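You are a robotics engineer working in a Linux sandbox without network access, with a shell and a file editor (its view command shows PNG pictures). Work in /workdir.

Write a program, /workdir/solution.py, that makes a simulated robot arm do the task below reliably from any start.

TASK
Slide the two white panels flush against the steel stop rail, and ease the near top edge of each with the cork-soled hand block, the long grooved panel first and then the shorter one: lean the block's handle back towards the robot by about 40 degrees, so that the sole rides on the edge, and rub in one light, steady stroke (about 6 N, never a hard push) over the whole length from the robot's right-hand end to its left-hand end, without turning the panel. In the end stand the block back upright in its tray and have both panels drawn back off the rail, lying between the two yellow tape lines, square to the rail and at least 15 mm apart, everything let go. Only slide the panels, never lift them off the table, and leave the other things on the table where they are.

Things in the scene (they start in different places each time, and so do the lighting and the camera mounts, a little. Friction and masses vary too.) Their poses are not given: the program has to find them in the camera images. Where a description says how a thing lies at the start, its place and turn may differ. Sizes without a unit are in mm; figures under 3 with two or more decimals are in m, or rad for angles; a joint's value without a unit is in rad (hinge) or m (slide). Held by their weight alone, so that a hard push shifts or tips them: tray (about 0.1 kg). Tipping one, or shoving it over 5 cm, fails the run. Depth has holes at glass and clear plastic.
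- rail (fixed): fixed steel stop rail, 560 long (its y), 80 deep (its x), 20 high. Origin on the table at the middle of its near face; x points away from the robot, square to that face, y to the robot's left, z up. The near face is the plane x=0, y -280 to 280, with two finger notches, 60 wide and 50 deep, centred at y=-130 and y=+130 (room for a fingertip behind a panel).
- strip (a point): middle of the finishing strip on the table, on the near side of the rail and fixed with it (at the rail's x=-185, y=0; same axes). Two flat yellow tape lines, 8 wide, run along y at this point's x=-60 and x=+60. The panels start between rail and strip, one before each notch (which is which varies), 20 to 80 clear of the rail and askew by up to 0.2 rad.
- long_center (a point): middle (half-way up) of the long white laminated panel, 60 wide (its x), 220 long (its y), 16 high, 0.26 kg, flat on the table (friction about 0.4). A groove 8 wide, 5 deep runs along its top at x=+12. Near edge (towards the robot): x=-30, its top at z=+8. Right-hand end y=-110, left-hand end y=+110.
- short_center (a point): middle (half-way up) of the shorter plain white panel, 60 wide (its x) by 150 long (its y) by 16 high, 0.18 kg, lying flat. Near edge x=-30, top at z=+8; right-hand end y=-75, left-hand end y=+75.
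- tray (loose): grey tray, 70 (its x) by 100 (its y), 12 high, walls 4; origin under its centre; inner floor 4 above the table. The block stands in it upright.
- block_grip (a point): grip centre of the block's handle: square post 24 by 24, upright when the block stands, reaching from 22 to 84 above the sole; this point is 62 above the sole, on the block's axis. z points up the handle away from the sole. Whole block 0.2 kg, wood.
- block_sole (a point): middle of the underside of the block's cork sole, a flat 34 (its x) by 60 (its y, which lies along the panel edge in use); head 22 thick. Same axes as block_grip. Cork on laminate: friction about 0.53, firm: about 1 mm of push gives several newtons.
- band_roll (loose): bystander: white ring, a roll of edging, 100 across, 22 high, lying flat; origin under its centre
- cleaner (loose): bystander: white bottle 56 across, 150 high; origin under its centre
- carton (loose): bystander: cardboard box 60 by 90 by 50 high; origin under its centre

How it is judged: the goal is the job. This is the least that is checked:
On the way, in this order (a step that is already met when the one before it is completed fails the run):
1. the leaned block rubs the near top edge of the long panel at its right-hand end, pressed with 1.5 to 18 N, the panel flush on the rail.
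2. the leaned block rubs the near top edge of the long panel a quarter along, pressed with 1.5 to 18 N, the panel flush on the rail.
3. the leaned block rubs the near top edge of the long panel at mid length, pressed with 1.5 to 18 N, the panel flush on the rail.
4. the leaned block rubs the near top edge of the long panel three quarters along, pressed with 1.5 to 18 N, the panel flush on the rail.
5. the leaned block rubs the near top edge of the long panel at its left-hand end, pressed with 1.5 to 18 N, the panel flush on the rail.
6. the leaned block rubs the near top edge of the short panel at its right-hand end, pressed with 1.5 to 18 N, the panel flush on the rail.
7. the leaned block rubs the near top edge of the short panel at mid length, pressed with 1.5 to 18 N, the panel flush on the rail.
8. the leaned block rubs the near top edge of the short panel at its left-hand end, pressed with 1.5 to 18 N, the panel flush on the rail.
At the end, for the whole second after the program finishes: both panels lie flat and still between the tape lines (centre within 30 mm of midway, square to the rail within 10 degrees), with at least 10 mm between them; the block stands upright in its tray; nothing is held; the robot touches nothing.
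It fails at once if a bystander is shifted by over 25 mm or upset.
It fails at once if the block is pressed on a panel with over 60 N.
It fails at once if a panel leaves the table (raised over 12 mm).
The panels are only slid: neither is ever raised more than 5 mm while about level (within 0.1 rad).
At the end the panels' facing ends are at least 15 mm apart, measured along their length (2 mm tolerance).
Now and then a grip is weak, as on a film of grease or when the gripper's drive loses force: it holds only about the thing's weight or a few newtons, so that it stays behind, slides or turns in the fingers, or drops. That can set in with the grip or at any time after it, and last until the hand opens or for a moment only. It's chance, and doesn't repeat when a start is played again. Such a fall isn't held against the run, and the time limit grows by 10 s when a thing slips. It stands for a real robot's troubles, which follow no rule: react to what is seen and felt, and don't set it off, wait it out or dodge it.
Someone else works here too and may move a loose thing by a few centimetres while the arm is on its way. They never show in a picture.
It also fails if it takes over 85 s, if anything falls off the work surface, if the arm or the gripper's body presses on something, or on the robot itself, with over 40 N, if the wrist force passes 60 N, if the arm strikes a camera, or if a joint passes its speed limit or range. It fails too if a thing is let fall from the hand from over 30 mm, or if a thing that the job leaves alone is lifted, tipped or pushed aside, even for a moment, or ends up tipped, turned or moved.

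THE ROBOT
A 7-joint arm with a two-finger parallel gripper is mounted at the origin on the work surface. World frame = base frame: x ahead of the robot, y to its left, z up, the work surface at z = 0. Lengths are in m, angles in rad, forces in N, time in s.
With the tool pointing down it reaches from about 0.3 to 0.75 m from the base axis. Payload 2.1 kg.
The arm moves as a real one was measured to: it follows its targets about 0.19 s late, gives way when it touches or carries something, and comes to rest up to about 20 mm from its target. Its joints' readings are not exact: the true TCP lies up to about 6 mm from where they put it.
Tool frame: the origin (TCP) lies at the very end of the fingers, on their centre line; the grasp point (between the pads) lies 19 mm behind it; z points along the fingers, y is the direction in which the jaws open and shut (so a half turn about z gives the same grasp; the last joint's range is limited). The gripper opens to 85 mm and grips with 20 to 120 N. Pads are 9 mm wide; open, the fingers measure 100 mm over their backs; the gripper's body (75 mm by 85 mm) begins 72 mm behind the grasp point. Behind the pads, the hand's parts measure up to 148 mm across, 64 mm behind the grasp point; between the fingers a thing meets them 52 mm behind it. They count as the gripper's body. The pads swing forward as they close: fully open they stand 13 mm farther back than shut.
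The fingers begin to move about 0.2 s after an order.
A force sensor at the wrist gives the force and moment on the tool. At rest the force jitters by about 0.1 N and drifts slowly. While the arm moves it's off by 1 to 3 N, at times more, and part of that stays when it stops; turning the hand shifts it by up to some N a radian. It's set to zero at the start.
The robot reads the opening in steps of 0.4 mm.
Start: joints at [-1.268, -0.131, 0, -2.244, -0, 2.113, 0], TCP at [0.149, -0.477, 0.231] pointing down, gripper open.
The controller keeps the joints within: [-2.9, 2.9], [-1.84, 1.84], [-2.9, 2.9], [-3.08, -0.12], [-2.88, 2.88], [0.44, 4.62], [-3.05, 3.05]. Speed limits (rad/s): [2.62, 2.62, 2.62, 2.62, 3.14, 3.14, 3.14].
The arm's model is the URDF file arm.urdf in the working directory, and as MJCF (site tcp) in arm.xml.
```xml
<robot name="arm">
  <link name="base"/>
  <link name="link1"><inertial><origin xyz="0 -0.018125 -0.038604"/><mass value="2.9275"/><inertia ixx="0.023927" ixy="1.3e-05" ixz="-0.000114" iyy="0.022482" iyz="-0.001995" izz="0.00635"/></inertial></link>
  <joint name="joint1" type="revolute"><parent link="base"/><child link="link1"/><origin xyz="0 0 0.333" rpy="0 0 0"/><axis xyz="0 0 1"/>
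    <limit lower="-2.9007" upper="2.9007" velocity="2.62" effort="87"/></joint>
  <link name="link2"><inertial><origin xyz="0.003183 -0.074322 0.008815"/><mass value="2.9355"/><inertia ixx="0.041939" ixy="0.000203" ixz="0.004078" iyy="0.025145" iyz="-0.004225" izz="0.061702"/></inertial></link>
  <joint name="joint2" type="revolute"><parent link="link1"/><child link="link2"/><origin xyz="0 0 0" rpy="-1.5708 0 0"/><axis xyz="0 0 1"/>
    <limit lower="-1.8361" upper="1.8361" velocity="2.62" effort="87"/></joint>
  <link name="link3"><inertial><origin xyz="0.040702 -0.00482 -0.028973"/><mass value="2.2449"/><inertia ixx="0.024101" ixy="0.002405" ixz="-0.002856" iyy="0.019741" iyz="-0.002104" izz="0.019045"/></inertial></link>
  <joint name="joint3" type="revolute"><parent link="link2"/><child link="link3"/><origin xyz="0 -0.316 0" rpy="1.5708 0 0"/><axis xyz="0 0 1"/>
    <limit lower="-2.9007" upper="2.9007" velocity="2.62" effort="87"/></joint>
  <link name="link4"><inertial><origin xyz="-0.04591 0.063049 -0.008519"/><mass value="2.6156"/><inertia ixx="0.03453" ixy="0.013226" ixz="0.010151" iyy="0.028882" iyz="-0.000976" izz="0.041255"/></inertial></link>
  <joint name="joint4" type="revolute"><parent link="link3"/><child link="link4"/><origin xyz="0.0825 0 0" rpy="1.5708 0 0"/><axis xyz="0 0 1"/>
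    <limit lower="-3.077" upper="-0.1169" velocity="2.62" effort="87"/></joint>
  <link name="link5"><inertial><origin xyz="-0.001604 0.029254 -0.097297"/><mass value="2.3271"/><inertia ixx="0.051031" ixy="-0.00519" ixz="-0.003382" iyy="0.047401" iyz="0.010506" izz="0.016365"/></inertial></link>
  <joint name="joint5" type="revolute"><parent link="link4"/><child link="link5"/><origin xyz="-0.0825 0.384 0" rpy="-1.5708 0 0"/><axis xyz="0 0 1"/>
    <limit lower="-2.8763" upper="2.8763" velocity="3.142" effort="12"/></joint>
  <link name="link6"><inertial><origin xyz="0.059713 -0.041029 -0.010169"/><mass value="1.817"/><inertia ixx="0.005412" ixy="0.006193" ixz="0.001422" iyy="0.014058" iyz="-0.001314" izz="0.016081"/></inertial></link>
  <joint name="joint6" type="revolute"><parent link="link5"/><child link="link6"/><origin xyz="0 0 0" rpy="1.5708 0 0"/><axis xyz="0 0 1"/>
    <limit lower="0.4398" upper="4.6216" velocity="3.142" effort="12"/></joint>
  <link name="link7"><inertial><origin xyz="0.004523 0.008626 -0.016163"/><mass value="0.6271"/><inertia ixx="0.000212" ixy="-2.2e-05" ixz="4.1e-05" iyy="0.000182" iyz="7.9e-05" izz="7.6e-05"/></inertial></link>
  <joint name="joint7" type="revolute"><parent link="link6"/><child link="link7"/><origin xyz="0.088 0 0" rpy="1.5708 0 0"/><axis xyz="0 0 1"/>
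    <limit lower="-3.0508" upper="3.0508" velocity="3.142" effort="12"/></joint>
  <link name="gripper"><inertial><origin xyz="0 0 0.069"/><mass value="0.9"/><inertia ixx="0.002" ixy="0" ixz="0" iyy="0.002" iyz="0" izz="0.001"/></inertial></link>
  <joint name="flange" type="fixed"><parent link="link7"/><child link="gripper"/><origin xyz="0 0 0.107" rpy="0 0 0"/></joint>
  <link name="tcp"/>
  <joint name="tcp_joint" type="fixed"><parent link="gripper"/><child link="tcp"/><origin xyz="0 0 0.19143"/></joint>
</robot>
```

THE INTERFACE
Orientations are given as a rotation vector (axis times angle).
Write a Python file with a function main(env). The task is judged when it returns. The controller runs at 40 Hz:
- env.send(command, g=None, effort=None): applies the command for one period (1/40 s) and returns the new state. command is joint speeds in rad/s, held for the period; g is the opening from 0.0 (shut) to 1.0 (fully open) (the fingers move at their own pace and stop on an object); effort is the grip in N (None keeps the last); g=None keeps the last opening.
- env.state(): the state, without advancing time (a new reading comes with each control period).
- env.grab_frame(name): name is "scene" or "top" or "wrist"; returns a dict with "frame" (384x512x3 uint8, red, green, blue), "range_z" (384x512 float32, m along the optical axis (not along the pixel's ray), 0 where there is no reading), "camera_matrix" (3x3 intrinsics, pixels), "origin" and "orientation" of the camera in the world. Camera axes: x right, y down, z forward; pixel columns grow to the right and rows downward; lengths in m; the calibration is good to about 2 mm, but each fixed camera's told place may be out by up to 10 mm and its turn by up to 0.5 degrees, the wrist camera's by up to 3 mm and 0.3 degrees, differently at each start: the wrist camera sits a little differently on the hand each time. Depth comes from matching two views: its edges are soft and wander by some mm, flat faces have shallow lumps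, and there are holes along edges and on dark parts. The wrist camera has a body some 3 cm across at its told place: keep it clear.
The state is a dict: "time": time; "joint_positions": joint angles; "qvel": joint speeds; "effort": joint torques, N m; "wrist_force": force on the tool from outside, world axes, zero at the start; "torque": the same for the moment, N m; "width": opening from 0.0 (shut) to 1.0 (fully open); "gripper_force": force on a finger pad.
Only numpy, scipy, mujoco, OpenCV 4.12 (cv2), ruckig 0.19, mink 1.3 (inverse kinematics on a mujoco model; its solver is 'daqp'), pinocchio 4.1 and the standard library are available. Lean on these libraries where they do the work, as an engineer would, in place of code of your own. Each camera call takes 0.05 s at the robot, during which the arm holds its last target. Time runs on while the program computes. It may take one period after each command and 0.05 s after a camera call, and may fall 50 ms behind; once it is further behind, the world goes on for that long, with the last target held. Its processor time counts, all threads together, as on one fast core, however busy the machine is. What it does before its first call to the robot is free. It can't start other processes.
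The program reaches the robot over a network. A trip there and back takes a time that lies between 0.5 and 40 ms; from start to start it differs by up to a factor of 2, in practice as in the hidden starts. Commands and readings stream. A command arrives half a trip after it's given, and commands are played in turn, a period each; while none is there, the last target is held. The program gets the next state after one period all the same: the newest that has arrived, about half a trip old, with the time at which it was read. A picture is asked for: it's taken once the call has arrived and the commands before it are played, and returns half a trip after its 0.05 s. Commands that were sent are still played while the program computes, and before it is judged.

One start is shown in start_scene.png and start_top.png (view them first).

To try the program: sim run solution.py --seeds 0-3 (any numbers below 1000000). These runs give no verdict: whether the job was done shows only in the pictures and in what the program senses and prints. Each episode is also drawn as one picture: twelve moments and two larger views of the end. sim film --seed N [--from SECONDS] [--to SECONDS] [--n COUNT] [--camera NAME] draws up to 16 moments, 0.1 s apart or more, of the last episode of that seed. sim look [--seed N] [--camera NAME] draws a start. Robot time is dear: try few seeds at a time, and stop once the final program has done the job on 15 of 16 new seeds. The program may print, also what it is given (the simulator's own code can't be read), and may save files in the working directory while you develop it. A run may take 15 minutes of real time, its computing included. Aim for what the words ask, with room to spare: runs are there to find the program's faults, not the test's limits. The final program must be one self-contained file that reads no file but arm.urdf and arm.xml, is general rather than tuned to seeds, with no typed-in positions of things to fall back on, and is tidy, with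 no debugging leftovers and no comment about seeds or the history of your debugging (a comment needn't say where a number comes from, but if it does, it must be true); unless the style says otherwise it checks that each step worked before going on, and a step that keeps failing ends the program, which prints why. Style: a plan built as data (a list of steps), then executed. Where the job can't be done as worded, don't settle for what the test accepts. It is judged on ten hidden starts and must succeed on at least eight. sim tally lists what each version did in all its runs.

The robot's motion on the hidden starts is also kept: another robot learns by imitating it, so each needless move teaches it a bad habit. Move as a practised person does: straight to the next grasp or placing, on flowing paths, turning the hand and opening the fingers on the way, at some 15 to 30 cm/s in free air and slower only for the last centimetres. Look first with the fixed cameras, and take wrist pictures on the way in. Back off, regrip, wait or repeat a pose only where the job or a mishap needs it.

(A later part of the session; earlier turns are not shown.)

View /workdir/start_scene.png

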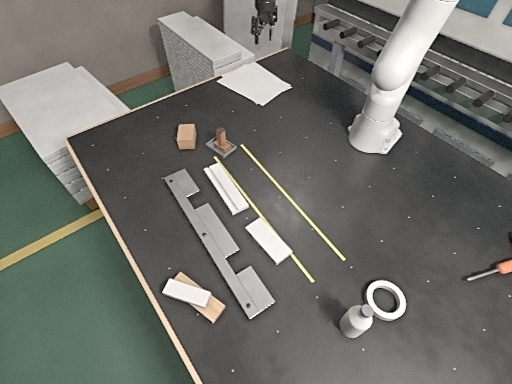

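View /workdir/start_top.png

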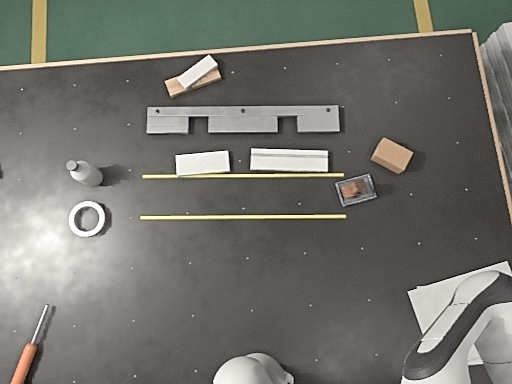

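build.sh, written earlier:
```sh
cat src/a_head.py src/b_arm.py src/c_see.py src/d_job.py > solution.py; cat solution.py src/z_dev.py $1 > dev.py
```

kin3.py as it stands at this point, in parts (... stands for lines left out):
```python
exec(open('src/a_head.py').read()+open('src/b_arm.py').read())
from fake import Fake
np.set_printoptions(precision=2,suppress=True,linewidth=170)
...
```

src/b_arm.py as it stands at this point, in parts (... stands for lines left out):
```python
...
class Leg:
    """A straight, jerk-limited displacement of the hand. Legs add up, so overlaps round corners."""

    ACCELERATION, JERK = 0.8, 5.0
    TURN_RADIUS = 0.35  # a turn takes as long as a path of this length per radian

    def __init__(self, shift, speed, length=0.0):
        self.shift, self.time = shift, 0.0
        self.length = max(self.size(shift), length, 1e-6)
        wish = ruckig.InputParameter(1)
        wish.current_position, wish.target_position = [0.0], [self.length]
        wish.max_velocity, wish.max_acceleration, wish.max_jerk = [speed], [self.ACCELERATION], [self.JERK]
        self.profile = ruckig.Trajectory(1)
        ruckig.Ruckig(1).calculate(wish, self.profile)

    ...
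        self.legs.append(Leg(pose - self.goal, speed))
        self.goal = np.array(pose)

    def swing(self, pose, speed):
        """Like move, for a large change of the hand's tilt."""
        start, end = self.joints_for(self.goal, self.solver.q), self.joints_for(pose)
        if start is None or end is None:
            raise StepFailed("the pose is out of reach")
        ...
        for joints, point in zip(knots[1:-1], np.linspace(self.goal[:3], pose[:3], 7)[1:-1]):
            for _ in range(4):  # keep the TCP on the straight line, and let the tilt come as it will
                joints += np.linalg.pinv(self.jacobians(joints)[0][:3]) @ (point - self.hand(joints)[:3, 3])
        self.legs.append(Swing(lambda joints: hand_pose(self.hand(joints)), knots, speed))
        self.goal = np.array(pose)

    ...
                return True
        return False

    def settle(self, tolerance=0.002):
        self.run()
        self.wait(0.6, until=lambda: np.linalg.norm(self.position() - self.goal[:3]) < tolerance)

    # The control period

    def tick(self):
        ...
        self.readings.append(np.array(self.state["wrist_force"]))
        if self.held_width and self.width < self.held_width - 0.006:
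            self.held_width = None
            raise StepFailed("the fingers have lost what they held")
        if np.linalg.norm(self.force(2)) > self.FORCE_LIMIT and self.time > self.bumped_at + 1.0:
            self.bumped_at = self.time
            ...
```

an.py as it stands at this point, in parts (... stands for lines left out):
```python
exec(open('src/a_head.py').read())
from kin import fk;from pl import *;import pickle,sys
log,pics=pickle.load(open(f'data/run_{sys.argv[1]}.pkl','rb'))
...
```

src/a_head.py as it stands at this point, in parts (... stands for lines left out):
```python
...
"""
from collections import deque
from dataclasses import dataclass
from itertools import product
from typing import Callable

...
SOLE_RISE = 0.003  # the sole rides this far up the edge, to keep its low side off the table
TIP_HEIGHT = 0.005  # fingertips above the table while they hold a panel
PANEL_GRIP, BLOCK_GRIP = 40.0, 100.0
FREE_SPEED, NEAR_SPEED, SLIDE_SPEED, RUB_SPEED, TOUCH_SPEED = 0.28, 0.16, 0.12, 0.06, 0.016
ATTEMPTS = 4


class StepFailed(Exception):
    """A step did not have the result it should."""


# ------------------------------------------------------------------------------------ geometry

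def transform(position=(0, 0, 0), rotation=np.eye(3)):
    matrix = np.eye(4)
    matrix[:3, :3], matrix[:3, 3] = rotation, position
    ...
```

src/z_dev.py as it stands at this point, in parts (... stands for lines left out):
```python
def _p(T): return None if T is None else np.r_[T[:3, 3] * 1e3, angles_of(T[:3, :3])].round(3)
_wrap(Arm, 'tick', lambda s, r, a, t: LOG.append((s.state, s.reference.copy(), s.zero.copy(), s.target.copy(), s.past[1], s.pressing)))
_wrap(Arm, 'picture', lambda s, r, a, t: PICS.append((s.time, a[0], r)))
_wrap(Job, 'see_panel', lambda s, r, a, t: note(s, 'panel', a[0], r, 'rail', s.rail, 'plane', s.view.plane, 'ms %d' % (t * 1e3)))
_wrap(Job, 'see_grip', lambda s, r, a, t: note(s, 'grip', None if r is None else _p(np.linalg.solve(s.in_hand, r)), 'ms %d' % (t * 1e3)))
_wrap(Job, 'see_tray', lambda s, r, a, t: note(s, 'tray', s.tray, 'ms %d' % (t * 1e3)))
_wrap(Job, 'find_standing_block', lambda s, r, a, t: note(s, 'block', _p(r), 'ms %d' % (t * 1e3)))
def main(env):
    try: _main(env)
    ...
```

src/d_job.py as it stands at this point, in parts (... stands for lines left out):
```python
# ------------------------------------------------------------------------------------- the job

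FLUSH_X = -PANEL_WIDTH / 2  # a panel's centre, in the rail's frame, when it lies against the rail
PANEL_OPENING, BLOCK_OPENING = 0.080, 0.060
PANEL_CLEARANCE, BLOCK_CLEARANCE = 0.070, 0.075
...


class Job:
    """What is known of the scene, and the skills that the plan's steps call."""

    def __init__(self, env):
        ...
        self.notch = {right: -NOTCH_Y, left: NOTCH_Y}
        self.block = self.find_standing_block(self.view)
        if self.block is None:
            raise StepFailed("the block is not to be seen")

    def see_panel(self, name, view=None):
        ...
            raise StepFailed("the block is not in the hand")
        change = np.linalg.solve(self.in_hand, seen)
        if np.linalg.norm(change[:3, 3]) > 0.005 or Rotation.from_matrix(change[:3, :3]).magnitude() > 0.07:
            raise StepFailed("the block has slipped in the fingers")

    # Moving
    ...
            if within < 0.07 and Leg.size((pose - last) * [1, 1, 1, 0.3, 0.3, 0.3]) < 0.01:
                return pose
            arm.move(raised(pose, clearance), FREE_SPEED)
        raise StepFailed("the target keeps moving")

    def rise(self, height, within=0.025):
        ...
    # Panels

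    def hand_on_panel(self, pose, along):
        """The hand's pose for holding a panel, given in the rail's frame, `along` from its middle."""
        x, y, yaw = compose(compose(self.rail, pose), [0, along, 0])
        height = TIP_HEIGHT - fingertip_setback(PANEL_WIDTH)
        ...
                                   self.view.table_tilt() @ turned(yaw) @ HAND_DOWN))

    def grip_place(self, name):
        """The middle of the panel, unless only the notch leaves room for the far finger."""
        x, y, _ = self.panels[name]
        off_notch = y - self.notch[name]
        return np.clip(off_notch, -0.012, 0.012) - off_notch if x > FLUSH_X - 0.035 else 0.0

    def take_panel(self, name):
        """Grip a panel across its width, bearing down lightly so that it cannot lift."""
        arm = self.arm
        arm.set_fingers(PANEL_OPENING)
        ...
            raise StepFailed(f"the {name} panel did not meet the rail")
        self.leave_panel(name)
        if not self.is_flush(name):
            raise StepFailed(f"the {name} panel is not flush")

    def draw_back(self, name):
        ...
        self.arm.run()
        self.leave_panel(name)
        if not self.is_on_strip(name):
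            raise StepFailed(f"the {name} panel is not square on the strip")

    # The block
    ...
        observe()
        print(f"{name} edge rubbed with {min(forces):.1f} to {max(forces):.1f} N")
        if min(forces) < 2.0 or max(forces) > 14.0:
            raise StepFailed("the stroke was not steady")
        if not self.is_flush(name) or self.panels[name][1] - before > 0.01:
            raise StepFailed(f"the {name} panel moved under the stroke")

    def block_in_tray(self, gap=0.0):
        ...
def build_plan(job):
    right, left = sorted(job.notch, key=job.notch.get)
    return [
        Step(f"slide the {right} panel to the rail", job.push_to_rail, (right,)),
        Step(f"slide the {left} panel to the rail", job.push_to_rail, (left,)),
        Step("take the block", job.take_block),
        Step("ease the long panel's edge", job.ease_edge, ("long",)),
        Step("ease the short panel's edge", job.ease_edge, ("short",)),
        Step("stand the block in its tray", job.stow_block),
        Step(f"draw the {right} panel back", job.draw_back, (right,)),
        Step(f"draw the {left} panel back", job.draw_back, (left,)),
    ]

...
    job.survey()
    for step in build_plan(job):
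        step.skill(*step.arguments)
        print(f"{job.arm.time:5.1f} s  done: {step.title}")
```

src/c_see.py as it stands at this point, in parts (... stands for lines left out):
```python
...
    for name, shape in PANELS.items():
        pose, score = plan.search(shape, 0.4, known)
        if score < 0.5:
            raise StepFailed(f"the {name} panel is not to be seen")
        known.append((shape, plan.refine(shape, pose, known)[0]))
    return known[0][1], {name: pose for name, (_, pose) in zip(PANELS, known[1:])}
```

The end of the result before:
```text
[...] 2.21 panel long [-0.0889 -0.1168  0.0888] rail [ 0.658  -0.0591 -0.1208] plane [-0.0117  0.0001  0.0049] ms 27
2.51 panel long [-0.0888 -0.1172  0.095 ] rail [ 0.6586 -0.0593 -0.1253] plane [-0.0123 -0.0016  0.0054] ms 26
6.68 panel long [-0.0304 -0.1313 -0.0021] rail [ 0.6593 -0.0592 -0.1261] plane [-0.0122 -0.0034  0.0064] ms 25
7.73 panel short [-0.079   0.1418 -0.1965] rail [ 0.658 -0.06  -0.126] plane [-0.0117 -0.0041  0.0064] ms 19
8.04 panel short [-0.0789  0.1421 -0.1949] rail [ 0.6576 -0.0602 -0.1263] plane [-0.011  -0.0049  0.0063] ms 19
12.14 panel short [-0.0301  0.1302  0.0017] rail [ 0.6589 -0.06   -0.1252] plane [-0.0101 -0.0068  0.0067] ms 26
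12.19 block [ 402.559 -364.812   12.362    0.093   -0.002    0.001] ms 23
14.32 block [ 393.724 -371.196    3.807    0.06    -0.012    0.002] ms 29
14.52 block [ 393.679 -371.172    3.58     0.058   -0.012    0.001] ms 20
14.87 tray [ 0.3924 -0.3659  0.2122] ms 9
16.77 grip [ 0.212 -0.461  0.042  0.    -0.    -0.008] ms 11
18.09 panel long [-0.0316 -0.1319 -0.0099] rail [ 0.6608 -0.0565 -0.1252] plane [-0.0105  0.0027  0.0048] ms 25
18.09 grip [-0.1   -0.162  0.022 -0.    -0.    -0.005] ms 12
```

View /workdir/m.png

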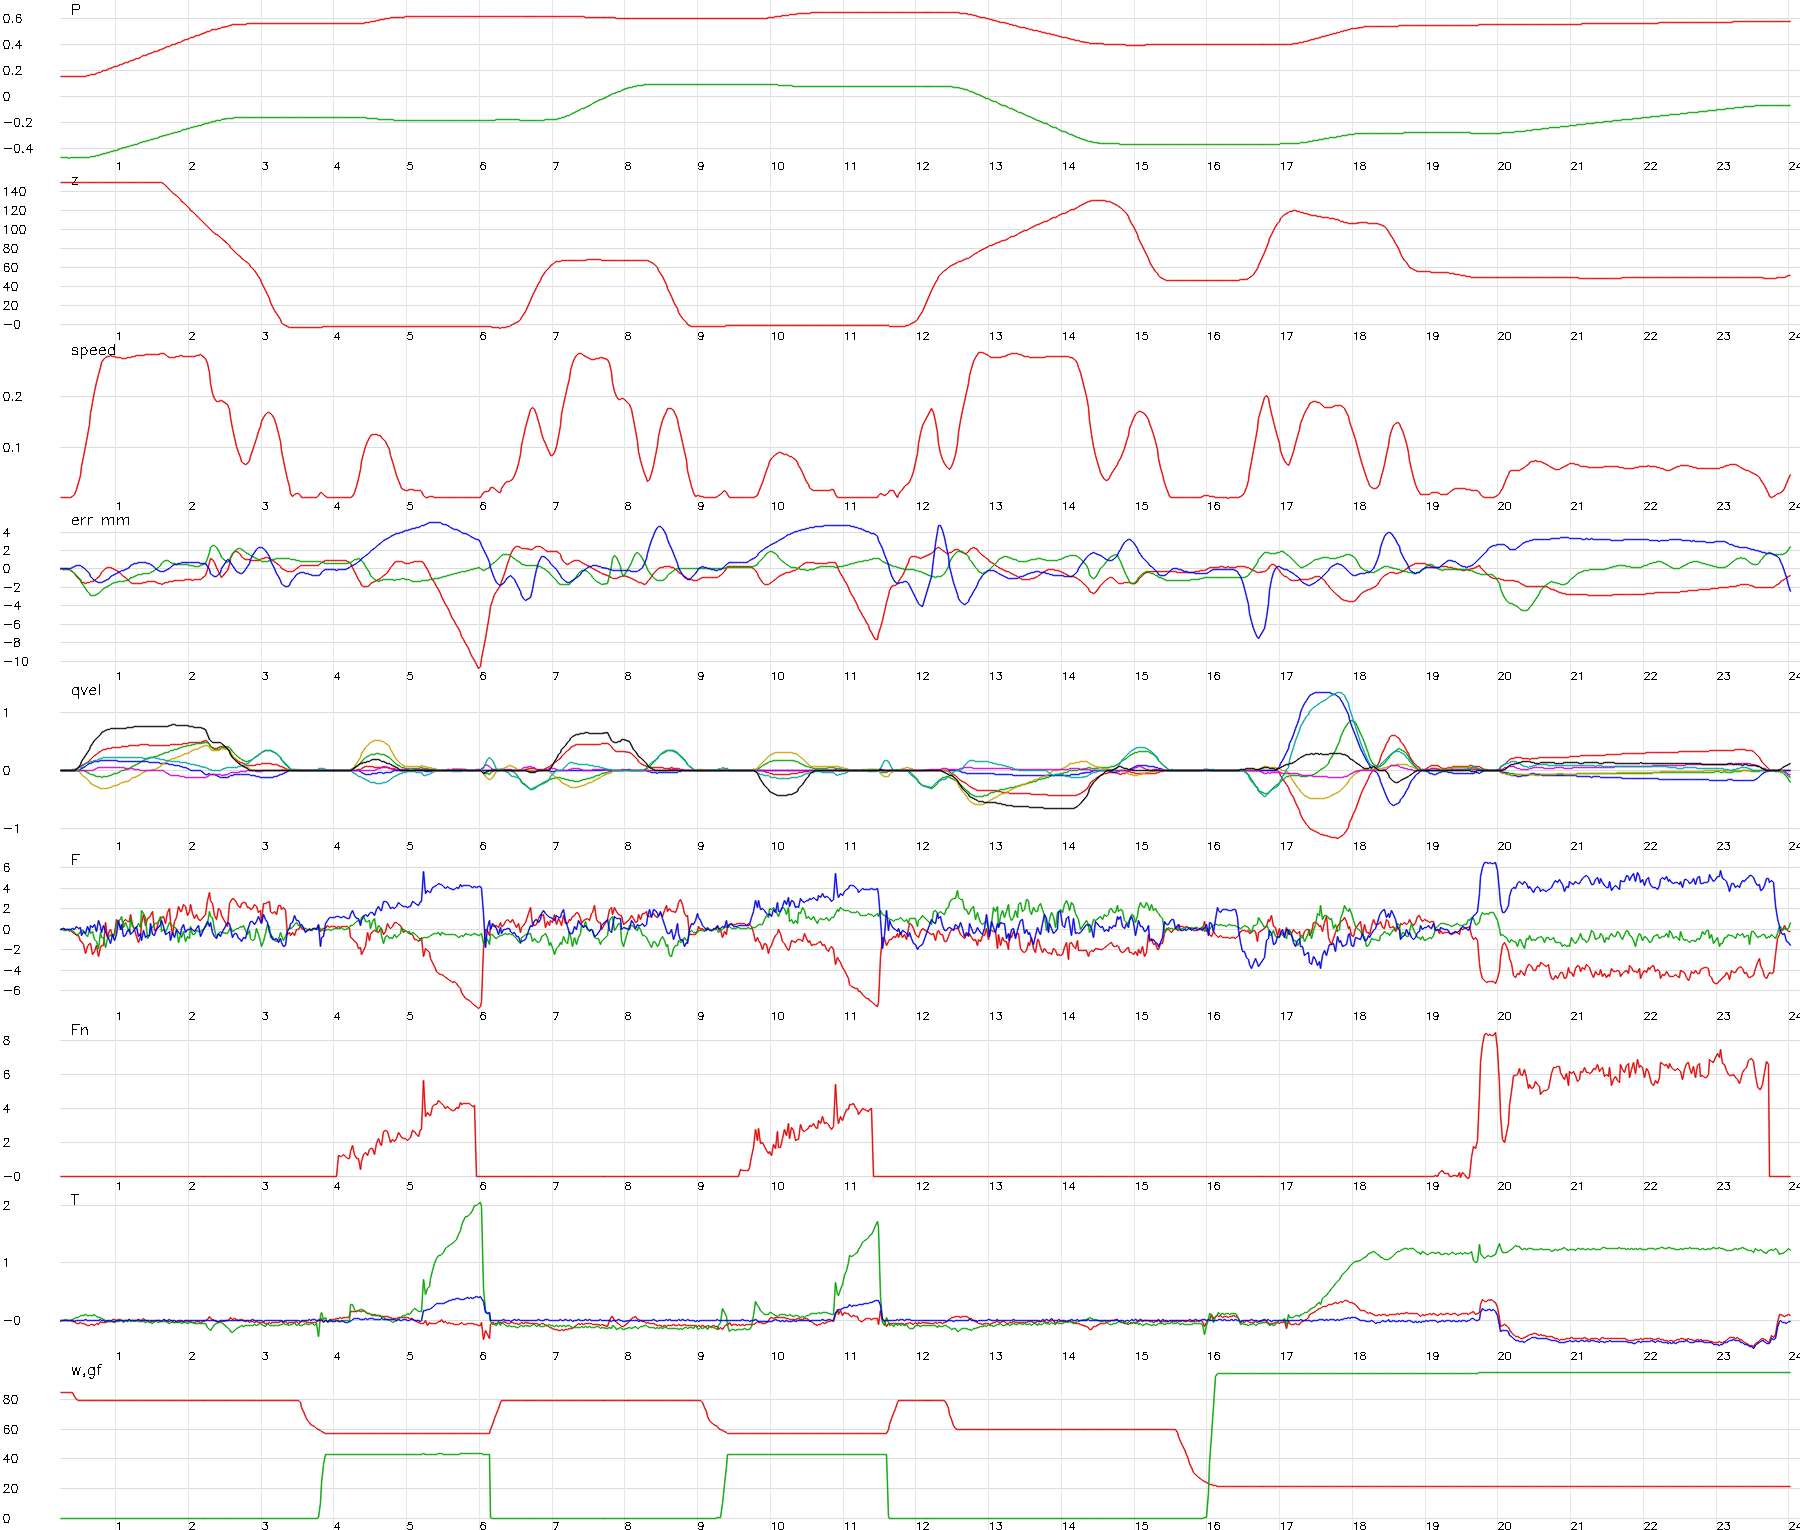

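```bash
cd /workdir; python - <<'E'
def sub(f,a,b):
    s=open(f).read();assert a in s,a;open(f,'w').write(s.replace(a,b))
f='src/b_arm.py'
sub(f,"    ACCELERATION, JERK = 0.8, 5.0\n","    ACCELERATION, JERK = 0.8, 5.0\n    SHORTEST_RAMP = 0.3  # slow legs, which are made in contact, start and stop gently\n")
sub(f,"        wish.max_velocity, wish.max_acceleration, wish.max_jerk = [speed], [self.ACCELERATION], [self.JERK]\n","        wish.max_velocity, wish.max_jerk = [speed], [self.JERK]\n        wish.max_acceleration = [min(self.ACCELERATION, max(0.12, (speed / 0.16) ** 2 * self.ACCELERATION))]\n")
sub(f,"    SHORTEST_RAMP = 0.3  # slow legs, which are made in contact, start and stop gently\n","")
sub(f,"        wish.max_acceleration = [min(self.ACCELERATION, max(0.12, (speed / 0.16) ** 2 * self.ACCELERATION))]\n","        # Slow legs are the ones made in contact: they start and stop gently.\n        wish.max_acceleration = [self.ACCELERATION * np.clip((speed / NEAR_SPEED) ** 2, 0.15, 1)]\n")
sub(f,'''    def swing(self, pose, speed):
        """Like move, for a large change of the hand's tilt."""
''','''    def travel(self, pose):
        """Move through free air; in joint space if the hand's tilt changes much."""
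        if hand_matrix(pose)[:3, 2] @ hand_matrix(self.goal)[:3, 2] > np.cos(0.2):
            self.move(pose, FREE_SPEED)
            return
''')
sub(f,"knots, speed))","knots, FREE_SPEED))")
sub(f,'''    def settle(self, tolerance=0.002):
        self.run()
        self.wait(0.6, until=lambda: np.linalg.norm(self.position() - self.goal[:3]) < tolerance)

''','')
f='src/a_head.py'
sub(f,"0.06, 0.016\n","0.06, 0.014\n")
f='src/c_see.py'
s=open(f).read()
s+='''def find_small_brown_thing(view, near):
    """Place of the low brown thing of the block's size that is nearest a place. None if unseen."""
    mask = view.brown() & (view.height > 0.005) & (view.height < 0.11)
    count, labels, stats, _ = cv2.connectedComponentsWithStats(mask.astype(np.uint8))
    places = []
    for label in np.flatnonzero(stats[1:, cv2.CC_STAT_AREA] > 20) + 1:
        rows, columns = np.nonzero(labels == label)
        area = np.sum((view.depth[rows, columns] / view.focal) ** 2)
        place = view.points(rows, columns)[:, :2].mean(axis=0)
        if 0.0006 < area < 0.0042 and np.linalg.norm(place - near) < 0.3:
            places.append(place)
    return min(places, key=lambda place: np.linalg.norm(place - near), default=None)


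def find_standing_block(view):
    """The block's pose if it is seen standing, with its x axis away from the robot; else None."""
    handle = find_handle(view)
    if handle is None:
        return None
    sighting = BlockSighting(view, transform(view.above(handle, BLOCK_HEIGHT / 2)), (0.085, 0.085, 0.12))
    fits = [sighting.fit(transform(view.above(handle, TRAY_FLOOR), view.table_tilt() @ turned(yaw)), (0, 1, 2, 5))
            for yaw in (-0.7, 0.7)]
    pose, _ = max(fits, key=lambda fit: fit[1])
    return pose if pose[0, 0] > 0 else pose @ transform(rotation=turned(np.pi))


def find_fallen_block(view, near):
    """The block's pose, on whichever side it lies; None if it is not seen."""
    place = find_small_brown_thing(view, near)
    if place is None:
        return None
    sighting = BlockSighting(view, transform(view.above(place, 0.04)), (0.12, 0.12, 0.1))
    if not sighting.visible:
        return None
    top = np.median(sighting.points, axis=0)
    fits = []
    for yaw, (lean, spin) in product(np.arange(6) * np.pi / 3, ((1.65, 0), (1.85, np.pi / 2))):
        rotation = turned(yaw, lean) @ turned(spin)
        fits.append(sighting.fit(transform(top - 0.013 * UP - 0.038 * rotation[:, 2], rotation)))
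    pose, share = sighting.fit(max(fits, key=lambda fit: fit[1])[0])
    return pose if share > 0.7 else None


'''
open(f,'w').write(s)
f='src/z_dev.py'
sub(f,"_wrap(Job, 'find_standing_block', lambda s, r, a, t: note(s, 'block', _p(r), 'ms %d' % (t * 1e3)))","""for _n in ('find_standing_block', 'find_fallen_block'):
    def _g(*a, _f=globals()[_n], _n=_n):
        t = _t.process_time(); r = _f(*a); NOTES.append('%.2f %s %s ms %d' % (PICS[-1][0], _n, _p(r), (_t.process_time() - t) * 1e3)); return r
    globals()[_n] = _g""")
sub(f,"'panel', a[0], r,","'panel', PICS[-1][1], a[0], s.panels[a[0]],")
E
cat > src/d_job.py <<'E'
# ------------------------------------------------------------------------------------- the job

FLUSH_X = -PANEL_WIDTH / 2  # a panel's centre, in the rail's frame, when it lies against the rail
PANEL_OPENING, BLOCK_OPENING = 0.080, 0.060
PANEL_CLEARANCE, BLOCK_CLEARANCE = 0.070, 0.075
HAND_ON_BLOCK = transform(UP * (GRIP_HEIGHT - PAD_DEPTH), HAND_DOWN)


class Job:
    """What is known of the scene, and the skills that the plan's steps call."""

    def __init__(self, env):
        self.arm = Arm(env)
        self.rail = None
        self.panels = {}  # poses in the rail's frame
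        self.notch = {}  # y of each panel's notch
        self.tray = None
        self.block = None  # its pose where it stands; None while that is unknown
        self.in_hand = None  # its pose in the hand's frame while it is held
        self.view = None  # the latest wrist picture
        self.camera_mount = None

    # Looking

    def look(self):
        self.view = View(self.arm.picture("wrist"))

    def survey(self):
        """Find everything with the overhead camera."""
        self.look()
        self.camera_mount = np.linalg.solve(self.arm.hand(), self.view.pose)
        self.view = View(self.arm.picture("top"))
        self.rail, panels = find_rail_and_panels(self.view)
        self.panels = {name: relative(self.rail, pose) for name, pose in panels.items()}
        right, left = sorted(self.panels, key=lambda name: self.panels[name][1])
        self.notch = {right: -NOTCH_Y, left: NOTCH_Y}
        self.block = find_standing_block(self.view)
        if self.block is None:
            self.block = find_standing_block(View(self.arm.picture("scene")))
        if self.block is None:
            raise StepFailed("the block is not to be seen")

    def see_panel(self, name, camera="wrist"):
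        """Measure a panel against the rail. Only the wrist camera corrects the rail's own pose."""
        view = View(self.arm.picture(camera))
        shape, last = PANELS[name], self.panels[name]
        plan = PlanView(view, compose(self.rail, [-0.08, last[1], 0]), (0.36, 0.44), 0.002)
        rail, count = plan.refine(RAIL, self.rail,
                                  [(PANELS[other], compose(self.rail, at)) for other, at in self.panels.items()])
        if count < 60:
            rail = self.rail
        if camera == "wrist":
            self.view, self.rail = view, rail
        known = [(RAIL, rail)] + [(PANELS[other], compose(rail, at))
                                  for other, at in self.panels.items() if other != name]
        pose = compose(rail, last)
        match, _ = PlanView(view, pose, (0.28, shape.size[1] + 0.18), 0.004).search(shape, 0.35, known)
        if np.abs(relative(pose, match) * [1, 1, 0.1]).max() > 0.007:
            pose = match
        pose, count = plan.refine(shape, pose, known)
        if count < 30:
            raise StepFailed(f"the {name} panel is not to be seen")
        self.panels[name] = relative(rail, pose)

    def is_flush(self, name):
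        x, _, yaw = self.panels[name]
        return FLUSH_X - x < 0.004 and abs(yaw) < 0.05

    def is_on_strip(self, name):
        x, y, yaw = self.panels[name]
        return abs(x - STRIP_X) < 0.015 and abs(y - self.notch[name]) < 0.025 and abs(yaw) < 0.08

    def see_block(self):
        self.look()
        self.block = find_standing_block(self.view)
        if self.block is None:
            raise StepFailed("the block does not stand where it should")

    def see_tray(self):
        """Find the tray in the latest wrist picture, near its last place or round the block."""
        near = self.tray if self.tray is not None else np.r_[self.block[:2, 3], angles_of(self.block[:3, :3])[0]]
        plan = PlanView(self.view, near, (0.24, 0.26), 0.002, top=0.009, threshold=0.0028)
        pose, count = plan.refine(TRAY, plan.search(TRAY, 0.6)[0])
        self.tray = pose if count > 40 else near

    def see_grip(self):
        """Measure the block in the hand, in the latest wrist picture. True if it has slipped."""
        hand = self.view.pose @ np.linalg.inv(self.camera_mount)
        sighting = BlockSighting(self.view, hand, (0.15, 0.042, 0.18))
        pose, share = hand @ self.in_hand, 0.0
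        for slide, turn in ((0, 0), (0.02, 0), (0, 0.6), (0, -0.6)):
            if sighting.visible and share < 0.75:
                guess = hand @ transform([0, 0, slide], turned(lean=turn)) @ self.in_hand
                pose, share = max((pose, share), sighting.fit(guess, (0, 1, 2, 3), 15), key=lambda fit: fit[1])
        if share < 0.4:
            raise StepFailed("the block is not to be seen in the hand")
        seen = np.linalg.solve(hand, pose)
        change = np.linalg.solve(self.in_hand, seen)
        slipped = np.linalg.norm(change[:3, 3]) > 0.004 or Rotation.from_matrix(change[:3, :3]).magnitude() > 0.06
        if slipped:
            self.in_hand = seen
        return slipped

    def check_grip(self):
        if self.see_grip():
            raise GripFailed("the block has slipped in the fingers")

    # Moving

    def approach(self, target, clearance, observe, glance=None):
        """Head for a spot above target(), with a glance on the way and a last look on arriving.

        Returns the target, with the hand still moving.
        """
        arm, pose = self.arm, target()
        arm.travel(raised(pose, clearance))
        if glance:
            arm.run(0.09)
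            glance()
            pose = target()
            arm.move(raised(pose, clearance), FREE_SPEED)
        for _ in range(3):
            arm.run(clearance / 3)
            observe()
            last, pose = pose, target()
            if Leg.size((pose - last) * [1, 1, 0.5, 0.2, 0.2, 0.2]) < 0.015:
                return pose
            arm.move(raised(pose, clearance), FREE_SPEED)
        raise StepFailed("the target keeps moving")

    def rise(self, height):
        """Start upwards, returning when the next move can be blended in."""
        self.arm.shift(UP * height, FREE_SPEED)
        self.arm.run(0.45 * height)

    def rail_axis(self, index):
        return turned(self.rail[2])[:, index]

    def on_table(self, pose, height, lean=0.0):
        """The frame at a height above a flat pose."""
        return transform(self.view.above(pose[:2], height), self.view.table_tilt() @ turned(pose[2], lean))

    def feel_for_rail(self):
        """Creep on with a panel until the rail stops it."""
        arm, forward = self.arm, self.rail_axis(0)
        arm.run(0.002)
        arm.yield_along(forward)
        arm.shift(0.03 * forward, 1.5 * TOUCH_SPEED)
        if not arm.run(until=lambda: arm.force() @ forward < -6.5):
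            raise StepFailed("the panel did not meet the rail")

    # Sliding the panels

    def hand_on_panel(self, panel, along):
        """The hand's pose for holding a panel, given in the rail's frame, `along` from its middle."""
        place = compose(compose(self.rail, panel), [0, along, 0])
        return hand_pose(self.on_table(place, TIP_HEIGHT - fingertip_setback(PANEL_WIDTH)) @ transform(rotation=HAND_DOWN))

    def grip_place(self, name):
        """The middle of the panel, unless only the notch leaves room for the far finger."""
        x, y, _ = self.panels[name]
        off_notch = y - self.notch[name]
        return np.clip(off_notch, -0.012, 0.012) - off_notch if x > FLUSH_X - 0.03 else 0.0

    def take_panel(self, name):
        """Grip a panel across its width, bearing down lightly so that it cannot lift."""
        arm, look = self.arm, partial(self.see_panel, name)
        arm.set_fingers(PANEL_OPENING)
        pose = self.approach(lambda: self.hand_on_panel(self.panels[name], self.grip_place(name)),
                             PANEL_CLEARANCE, look, glance=look)
        arm.move(pose, NEAR_SPEED)
        arm.run()
        arm.grip(PANEL_WIDTH, PANEL_GRIP)
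        arm.press(-UP, 3.0)
        return self.grip_place(name)

    def slide_panel(self, name, panel, along):
        goal = self.hand_on_panel(panel, along)
        goal[2] = self.arm.goal[2]
        self.arm.move(goal, SLIDE_SPEED)
        self.panels[name] = np.array(panel)

    def leave_panel(self, name):
        self.arm.let_go(PANEL_OPENING)
        self.rise(PANEL_CLEARANCE)
        self.see_panel(name)

    def push_to_rail(self, name):
        along = self.take_panel(name)
        self.slide_panel(name, [FLUSH_X - 0.004, self.notch[name] - along, 0], along)
        self.feel_for_rail()
        self.leave_panel(name)
        if not self.is_flush(name):
            raise StepFailed(f"the {name} panel is not flush")

    def draw_back(self, name):
        along = self.take_panel(name)
        self.slide_panel(name, [STRIP_X, self.notch[name], 0], along)
        self.arm.run()
        self.leave_panel(name)
        if not self.is_on_strip(name):
            raise StepFailed(f"the {name} panel is not square on the strip")

    def inspect(self):
        """With the hand clear, make sure that both panels still lie on the strip."""
        self.arm.run()
        for name in self.panels:
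            self.see_panel(name, "scene")
            if not self.is_on_strip(name):
                self.draw_back(name)
                self.arm.run()

    # Handling the block

    def hand_for_block(self, block):
        return hand_pose(block @ np.linalg.inv(self.in_hand))

    def take_block(self):
        """Have the block in the hand, upright and lifted, from wherever it is."""
        arm = self.arm
        if self.in_hand is not None:
            return
        arm.set_fingers(BLOCK_OPENING)
        if self.block is None:
            self.retrieve_block()
        pose = self.approach(lambda: hand_pose(self.block @ HAND_ON_BLOCK), BLOCK_CLEARANCE, self.see_block)
        arm.move(pose, NEAR_SPEED)
        if self.tray is None:
            arm.run(0.06)
            self.see_tray()
        arm.run()
        arm.grip(POST_WIDTH, BLOCK_GRIP)
        self.in_hand = np.linalg.solve(arm.hand(), self.block)
        self.rise(BLOCK_CLEARANCE)
        self.look()
        self.check_grip()

    def hand_for_standing(self, place, height):
        """The hand's pose that has the block's lowest corner at a height, as upright as a modest tilt allows."""
        pose = self.hand_for_block(self.on_table(place, height))
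        pose[4:] = np.clip(pose[4:], -0.45, 0.45)
        block = hand_matrix(pose) @ self.in_hand
        lowest = (BLOCK_CORNERS[0] @ block[2, :3]).min() + block[2, 3]
        pose[:3] += self.view.above(place[:2], height) - np.r_[block[:2, 3], lowest]
        return pose

    def lower_and_release(self, pose):
        """Lower the block to a pose just above its support, feel for the support, let go and rise."""
        arm = self.arm
        arm.move(pose, NEAR_SPEED)
        arm.run()
        arm.wait(0.1)
        arm.tare()
        arm.press(-UP, RUB_FORCE)
        # In a weak grip the block gives way before the force builds up, so the depth counts too.
        arm.wait(2.5, until=lambda: arm.force()[2] > 3.0 or arm.position()[2] < pose[2] - 0.013)
        self.block, self.in_hand = arm.hand() @ self.in_hand, None
        arm.let_go(BLOCK_OPENING)
        self.rise(BLOCK_CLEARANCE)

    def stow_block(self):
        self.take_block()

        def observe():
            self.look()
            self.see_tray()
            self.see_grip()

        if self.arm.goal[4] > LEAN / 2:
            self.rise(0.03)
        self.lower_and_release(self.approach(lambda: self.hand_for_standing(self.tray, TRAY_FLOOR + 0.005),
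                                             BLOCK_CLEARANCE, observe))
        self.see_block()
        self.see_tray()
        corners = to_local(self.tray, (BLOCK_CORNERS[0] @ self.block[:3, :3].T + self.block[:3, 3])[:, :2])
        if TRAY.distance(corners).max() > -0.002:
            raise StepFailed("the block does not stand inside the tray")

    # Easing an edge

    def hand_on_edge(self, panel, along, gap=0.0):
        """The hand's pose that has the leaned sole on a panel's near top edge, or a gap off it."""
        edge = self.on_table(compose(compose(self.rail, panel), [-PANEL_WIDTH / 2, along, 0]), PANEL_HEIGHT, LEAN)
        return self.hand_for_block(edge @ transform([SOLE_RISE, 0, gap]))

    def nudge_to_rail(self, name):
        """Push a panel that has left the rail back against it, with the leaned sole."""
        arm, panel = self.arm, self.panels[name]
        start = self.hand_on_edge(panel - [0.012, 0, 0], 0.0)
        arm.move(raised(start, 0.03), FREE_SPEED)
        arm.run(0.008)
        arm.move(start, NEAR_SPEED)
        arm.run()
        arm.wait(0.1)
        arm.tare()
        arm.move(self.hand_on_edge([FLUSH_X - 0.004, panel[1], 0], 0.0), RUB_SPEED)
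        self.feel_for_rail()
        self.panels[name] = np.array([FLUSH_X, panel[1], 0])
        arm.relax()
        self.rise(0.03)

    def ease_edge(self, name):
        """One stroke over the whole edge, from the right-hand end to the left-hand one."""
        arm, end, gap = self.arm, PANEL_LENGTH[name] / 2 - 0.002, 0.008
        self.take_block()

        def observe():
            self.see_panel(name)
            self.check_grip()

        def line_up():
            return self.approach(lambda: self.hand_on_edge([FLUSH_X, self.panels[name][1], 0], -end, gap),
                                 0.025 if arm.goal[4] > LEAN / 2 else 0.055,
                                 observe, glance=partial(self.see_panel, name, "scene"))

        start = line_up()
        if not self.is_flush(name):
            self.nudge_to_rail(name)
            start = line_up()
            if not self.is_flush(name):
                raise StepFailed(f"the {name} panel is not flush")
        middle = self.panels[name][1]
        normal = turned(self.rail[2], LEAN)[:, 2]

        def pressure():
            if (start[:3] - arm.position()) @ normal > gap + 0.007:
                raise GripFailed("the block gives way under the pressure")
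            return arm.force(4) @ normal

        arm.move(start, NEAR_SPEED)
        arm.run(0.001)
        arm.shift(-0.003 * normal, TOUCH_SPEED)
        arm.run()
        arm.tare()
        arm.press(-normal, RUB_FORCE)
        if not arm.wait(3.0, until=lambda: pressure() > 0.7 * RUB_FORCE):
            raise GripFailed("the pressure on the edge does not build up")
        forces = []
        arm.shift(2 * end * self.rail_axis(1), RUB_SPEED)
        arm.run(until=lambda: forces.append(pressure()))
        self.see_panel(name, "scene")
        arm.wait(0.05)
        arm.relax()
        arm.shift(gap * normal, NEAR_SPEED)
        self.rise(0.025)
        self.look()
        self.check_grip()
        print(f"the {name} edge was rubbed with {np.mean(forces):.1f} N ({min(forces):.1f} to {max(forces):.1f})")
        if min(forces) < 2.0 or max(forces) > 14.0:
            raise StepFailed("the stroke was not steady")
        if not self.is_flush(name) or abs(self.panels[name][1] - middle) > 0.012:
            raise StepFailed(f"the {name} panel moved under the stroke")

    # Mishaps

    def free_place(self):
        """A flat pose on the empty strip, in front of the hand."""
        y = to_local(self.rail, self.arm.goal[:2])[1]
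        return compose(self.rail, [STRIP_X + 0.02, np.clip(y, -0.18, 0.18), 0])

    def recover(self, failure):
        """After a failed step, bring the hand clear, holding either nothing or the block firmly."""
        arm = self.arm
        arm.relax()
        if self.in_hand is not None and arm.width < POST_WIDTH / 2:
            self.in_hand = self.block = None
        if self.in_hand is None:
            arm.let_go(PANEL_OPENING)
            arm.shift(UP * max(0.0, 0.125 - arm.goal[2]), NEAR_SPEED)
            arm.run(0.02)
        elif isinstance(failure, GripFailed):
            self.put_block_down()
        else:
            self.rise(0.03)

    def put_block_down(self):
        """Stand a slipping block on the nearest clear spot, so that it can be gripped afresh."""
        arm = self.arm
        if arm.goal[2] < 0.075 and arm.goal[4] > LEAN / 2:
            self.rise(0.03)
        self.look()
        self.see_grip()
        sole = (hand_matrix(arm.goal) @ self.in_hand)[:3, 3]
        if np.linalg.norm(sole[:2] - self.block[:2, 3]) < 0.03:
            place = np.r_[self.block[:2, 3], angles_of(self.block[:3, :3])[0]]
            height = self.block[2, 3] - self.view.table_z(place[:2]) + 0.005
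        else:
            place, height = self.free_place(), 0.005

            def observe():
                self.look()
                self.see_grip()

            self.approach(lambda: self.hand_for_standing(place, height), 0.03, observe)
        self.lower_and_release(self.hand_for_standing(place, height))

    def retrieve_block(self):
        """Find the block after losing it, and stand it up if it has fallen over."""
        arm = self.arm
        place = None
        for camera in ("scene", "top", "wrist"):
            view = View(arm.picture(camera))
            self.block = find_standing_block(view)
            if self.block is not None:
                return
            place = find_small_brown_thing(view, arm.goal[:2])
            if place is not None:
                break
        if place is None:
            raise StepFailed("the block is not to be seen")
        arm.travel(np.r_[place - [0, 0.04], 0.13, 0, 0, 0])
        arm.run()
        self.look()
        self.block = find_standing_block(self.view)
        if self.block is None:
            block = find_fallen_block(self.view, place)
            if block is None:
                raise StepFailed("the fallen block cannot be made out")
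            self.stand_up(block)

    def stand_up(self, block):
        """Grip the lying block's post at a slant, so that tilting the hand the other way stands it up."""
        arm, post = self.arm, block[:3, 2]
        jaws = min(block[:3, 0], block[:3, 1], key=lambda axis: abs(axis[2]))
        under = np.cross(jaws, post) * -np.sign(np.cross(jaws, post)[2])
        fingers = (under - post) / np.sqrt(2)
        tip = block[:3, 3] + GRIP_HEIGHT * post + 0.014 * fingers
        tip -= fingers * max(0.0, self.view.table_z(tip[:2]) + TIP_HEIGHT - tip[2]) / -fingers[2]
        place, options = self.free_place(), []
        for side in (jaws, -jaws):
            hand = transform(tip, np.c_[np.cross(side, fingers), side, fingers])
            pick = hand_pose(hand)
            picking = arm.joints_for(raised(pick, 0.05))
            for yaw in np.arange(-4, 4) * np.pi / 4 if picking is not None else ():
                in_hand = np.linalg.solve(hand, block)
                put = hand_pose(self.on_table(np.r_[place[:2], yaw], 0.006) @ np.linalg.inv(in_hand))
                putting = arm.joints_for(raised(put, 0.05))
                if putting is not None:
                    strain = np.abs(picking - arm.solver.q).max() + np.abs(putting - picking).max() \
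                        + np.abs([picking[2], picking[4], putting[2], putting[4]]).max()
                    options.append((strain, pick, put, in_hand))
        if not options:
            raise StepFailed("the fallen block is out of reach")
        _, pick, put, in_hand = min(options, key=lambda option: option[0])
        arm.travel(raised(pick, 0.07))
        arm.run(0.005)
        arm.move(pick, SLIDE_SPEED)
        arm.run()
        arm.grip(POST_WIDTH, BLOCK_GRIP)
        self.in_hand, self.block = in_hand, block
        self.rise(0.1)
        arm.travel(raised(put, 0.06))
        arm.run(0.01)
        self.lower_and_release(put)


# ------------------------------------------------------------------------------------ the plan

@dataclass(frozen=True)
class Step:
    title: str
    skill: Callable
    arguments: tuple = ()


def build_plan(job):
    right, left = sorted(job.notch, key=job.notch.get)
    return [
        Step(f"slide the {right} panel to the rail", job.push_to_rail, (right,)),
        Step(f"slide the {left} panel to the rail", job.push_to_rail, (left,)),
        Step("take the block", job.take_block),
        Step("ease the long panel's edge", job.ease_edge, ("long",)),
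        Step("ease the short panel's edge", job.ease_edge, ("short",)),
        Step("stand the block in its tray", job.stow_block),
        Step(f"draw the {right} panel back", job.draw_back, (right,)),
        Step(f"draw the {left} panel back", job.draw_back, (left,)),
        Step("inspect the panels", job.inspect),
    ]


def execute(job, steps):
    """Run the steps in order, each until it works. False if one keeps failing."""
    for step in steps:
        failure = None
        for _ in range(ATTEMPTS):
            try:
                if failure:
                    job.recover(failure)
                step.skill(*step.arguments)
                print(f"{job.arm.time:5.1f} s  done: {step.title}")
                break
            except StepFailed as problem:
                failure = problem
                print(f"{job.arm.time:5.1f} s  trouble: {problem}")
        else:
            print(f"Giving up, could not {step.title}: {failure}")
            return False
    return True


def main(env):
    job = Job(env)
    if execute(job, [Step("find the things", job.survey)]):
        execute(job, build_plan(job))
E
python - <<'E'
def sub(f,a,b):
    s=open(f).read();assert a in s,a;open(f,'w').write(s.replace(a,b))
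sub('src/a_head.py','''it should."""
''','''it should."""


class GripFailed(StepFailed):
    """What the fingers hold has slipped or gone."""
''')
sub('src/a_head.py','from itertools','from functools import partial\nfrom itertools')
sub('src/b_arm.py','StepFailed("the fingers have lost','GripFailed("the fingers have lost')
E
sh build.sh; sim run dev.py --seeds 0; cat data/notes_27366*;python an.py 27366 15 60
```

View /workdir/m.png

```text
seed 0: ran (20.7 s, 0.19 s of it while the program computed)
  peaks (forces smoothed over 0.04 s; joint_speed as a share of its limit): {'wrist_N': 8.54, 'joint_speed': 0.25}
  printed:
      0.1 s  done: find the things
      6.2 s  done: slide the long panel to the rail
     11.3 s  done: slide the short panel to the rail
                               ~~~~~^^^^^^^^^^^^^^^^^^^^^^^^^^^^^^^^^^^
      File "/workdir/dev.py", line 1267, in <lambda>
        _wrap(Job, 'see_grip', lambda s, r, a, t: note(s, 'grip', None if r is None else _p(np.linalg.solve(s.in_hand, r)), 'ms %d' % (t * 1e3)))
                                                                                            ~~~~~~~~~~~~~~~^^^^^^^^^^^^^^
        r = gufunc(a, b, signature=signature)
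    ValueError: solve: Input operand 1 does not have enough dimensions (has 0, gufunc core with signature (m,m),(m,n)->(m,n) requires 2)
    
    log 27366
seed 0 drawn, picture: /workdir/pics/film_13_0.png
1 run
0.10 find_standing_block [ 402.503 -364.349   13.328    0.129   -0.001    0.002] ms 24
2.13 panel wrist long [-0.0887 -0.1172  0.0897] rail [ 0.6578 -0.0587 -0.12  ] plane [-0.0114  0.0009  0.0048] ms 30
2.43 panel wrist long [-0.089  -0.1177  0.0917] rail [ 0.6584 -0.0592 -0.1239] plane [-0.0121 -0.0011  0.0052] ms 28
6.21 panel wrist long [-0.03   -0.1314  0.003 ] rail [ 0.6595 -0.0592 -0.1285] plane [-0.0123 -0.0038  0.0064] ms 35
7.18 panel wrist short [-0.0791  0.1418 -0.1948] rail [ 0.658  -0.0601 -0.1261] plane [-0.0119 -0.004   0.0064] ms 28
7.52 panel wrist short [-0.0788  0.1422 -0.1949] rail [ 0.6576 -0.0603 -0.1263] plane [-0.0111 -0.0049  0.0063] ms 28
11.29 panel wrist short [-0.0298  0.1303  0.0062] rail [ 0.6581 -0.0598 -0.1292] plane [-0.0101 -0.007   0.0067] ms 33
13.34 find_standing_block [ 541.482 -355.029   24.928    1.414   -0.001    0.012] ms 27
15.19 find_standing_block [ 395.611 -370.159    4.802    0.062   -0.009   -0.003] ms 23
17.12 find_standing_block [ 394.024 -371.327    3.796    0.062   -0.012    0.001] ms 25
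17.42 tray [ 0.3928 -0.3663  0.2118] ms 16
```

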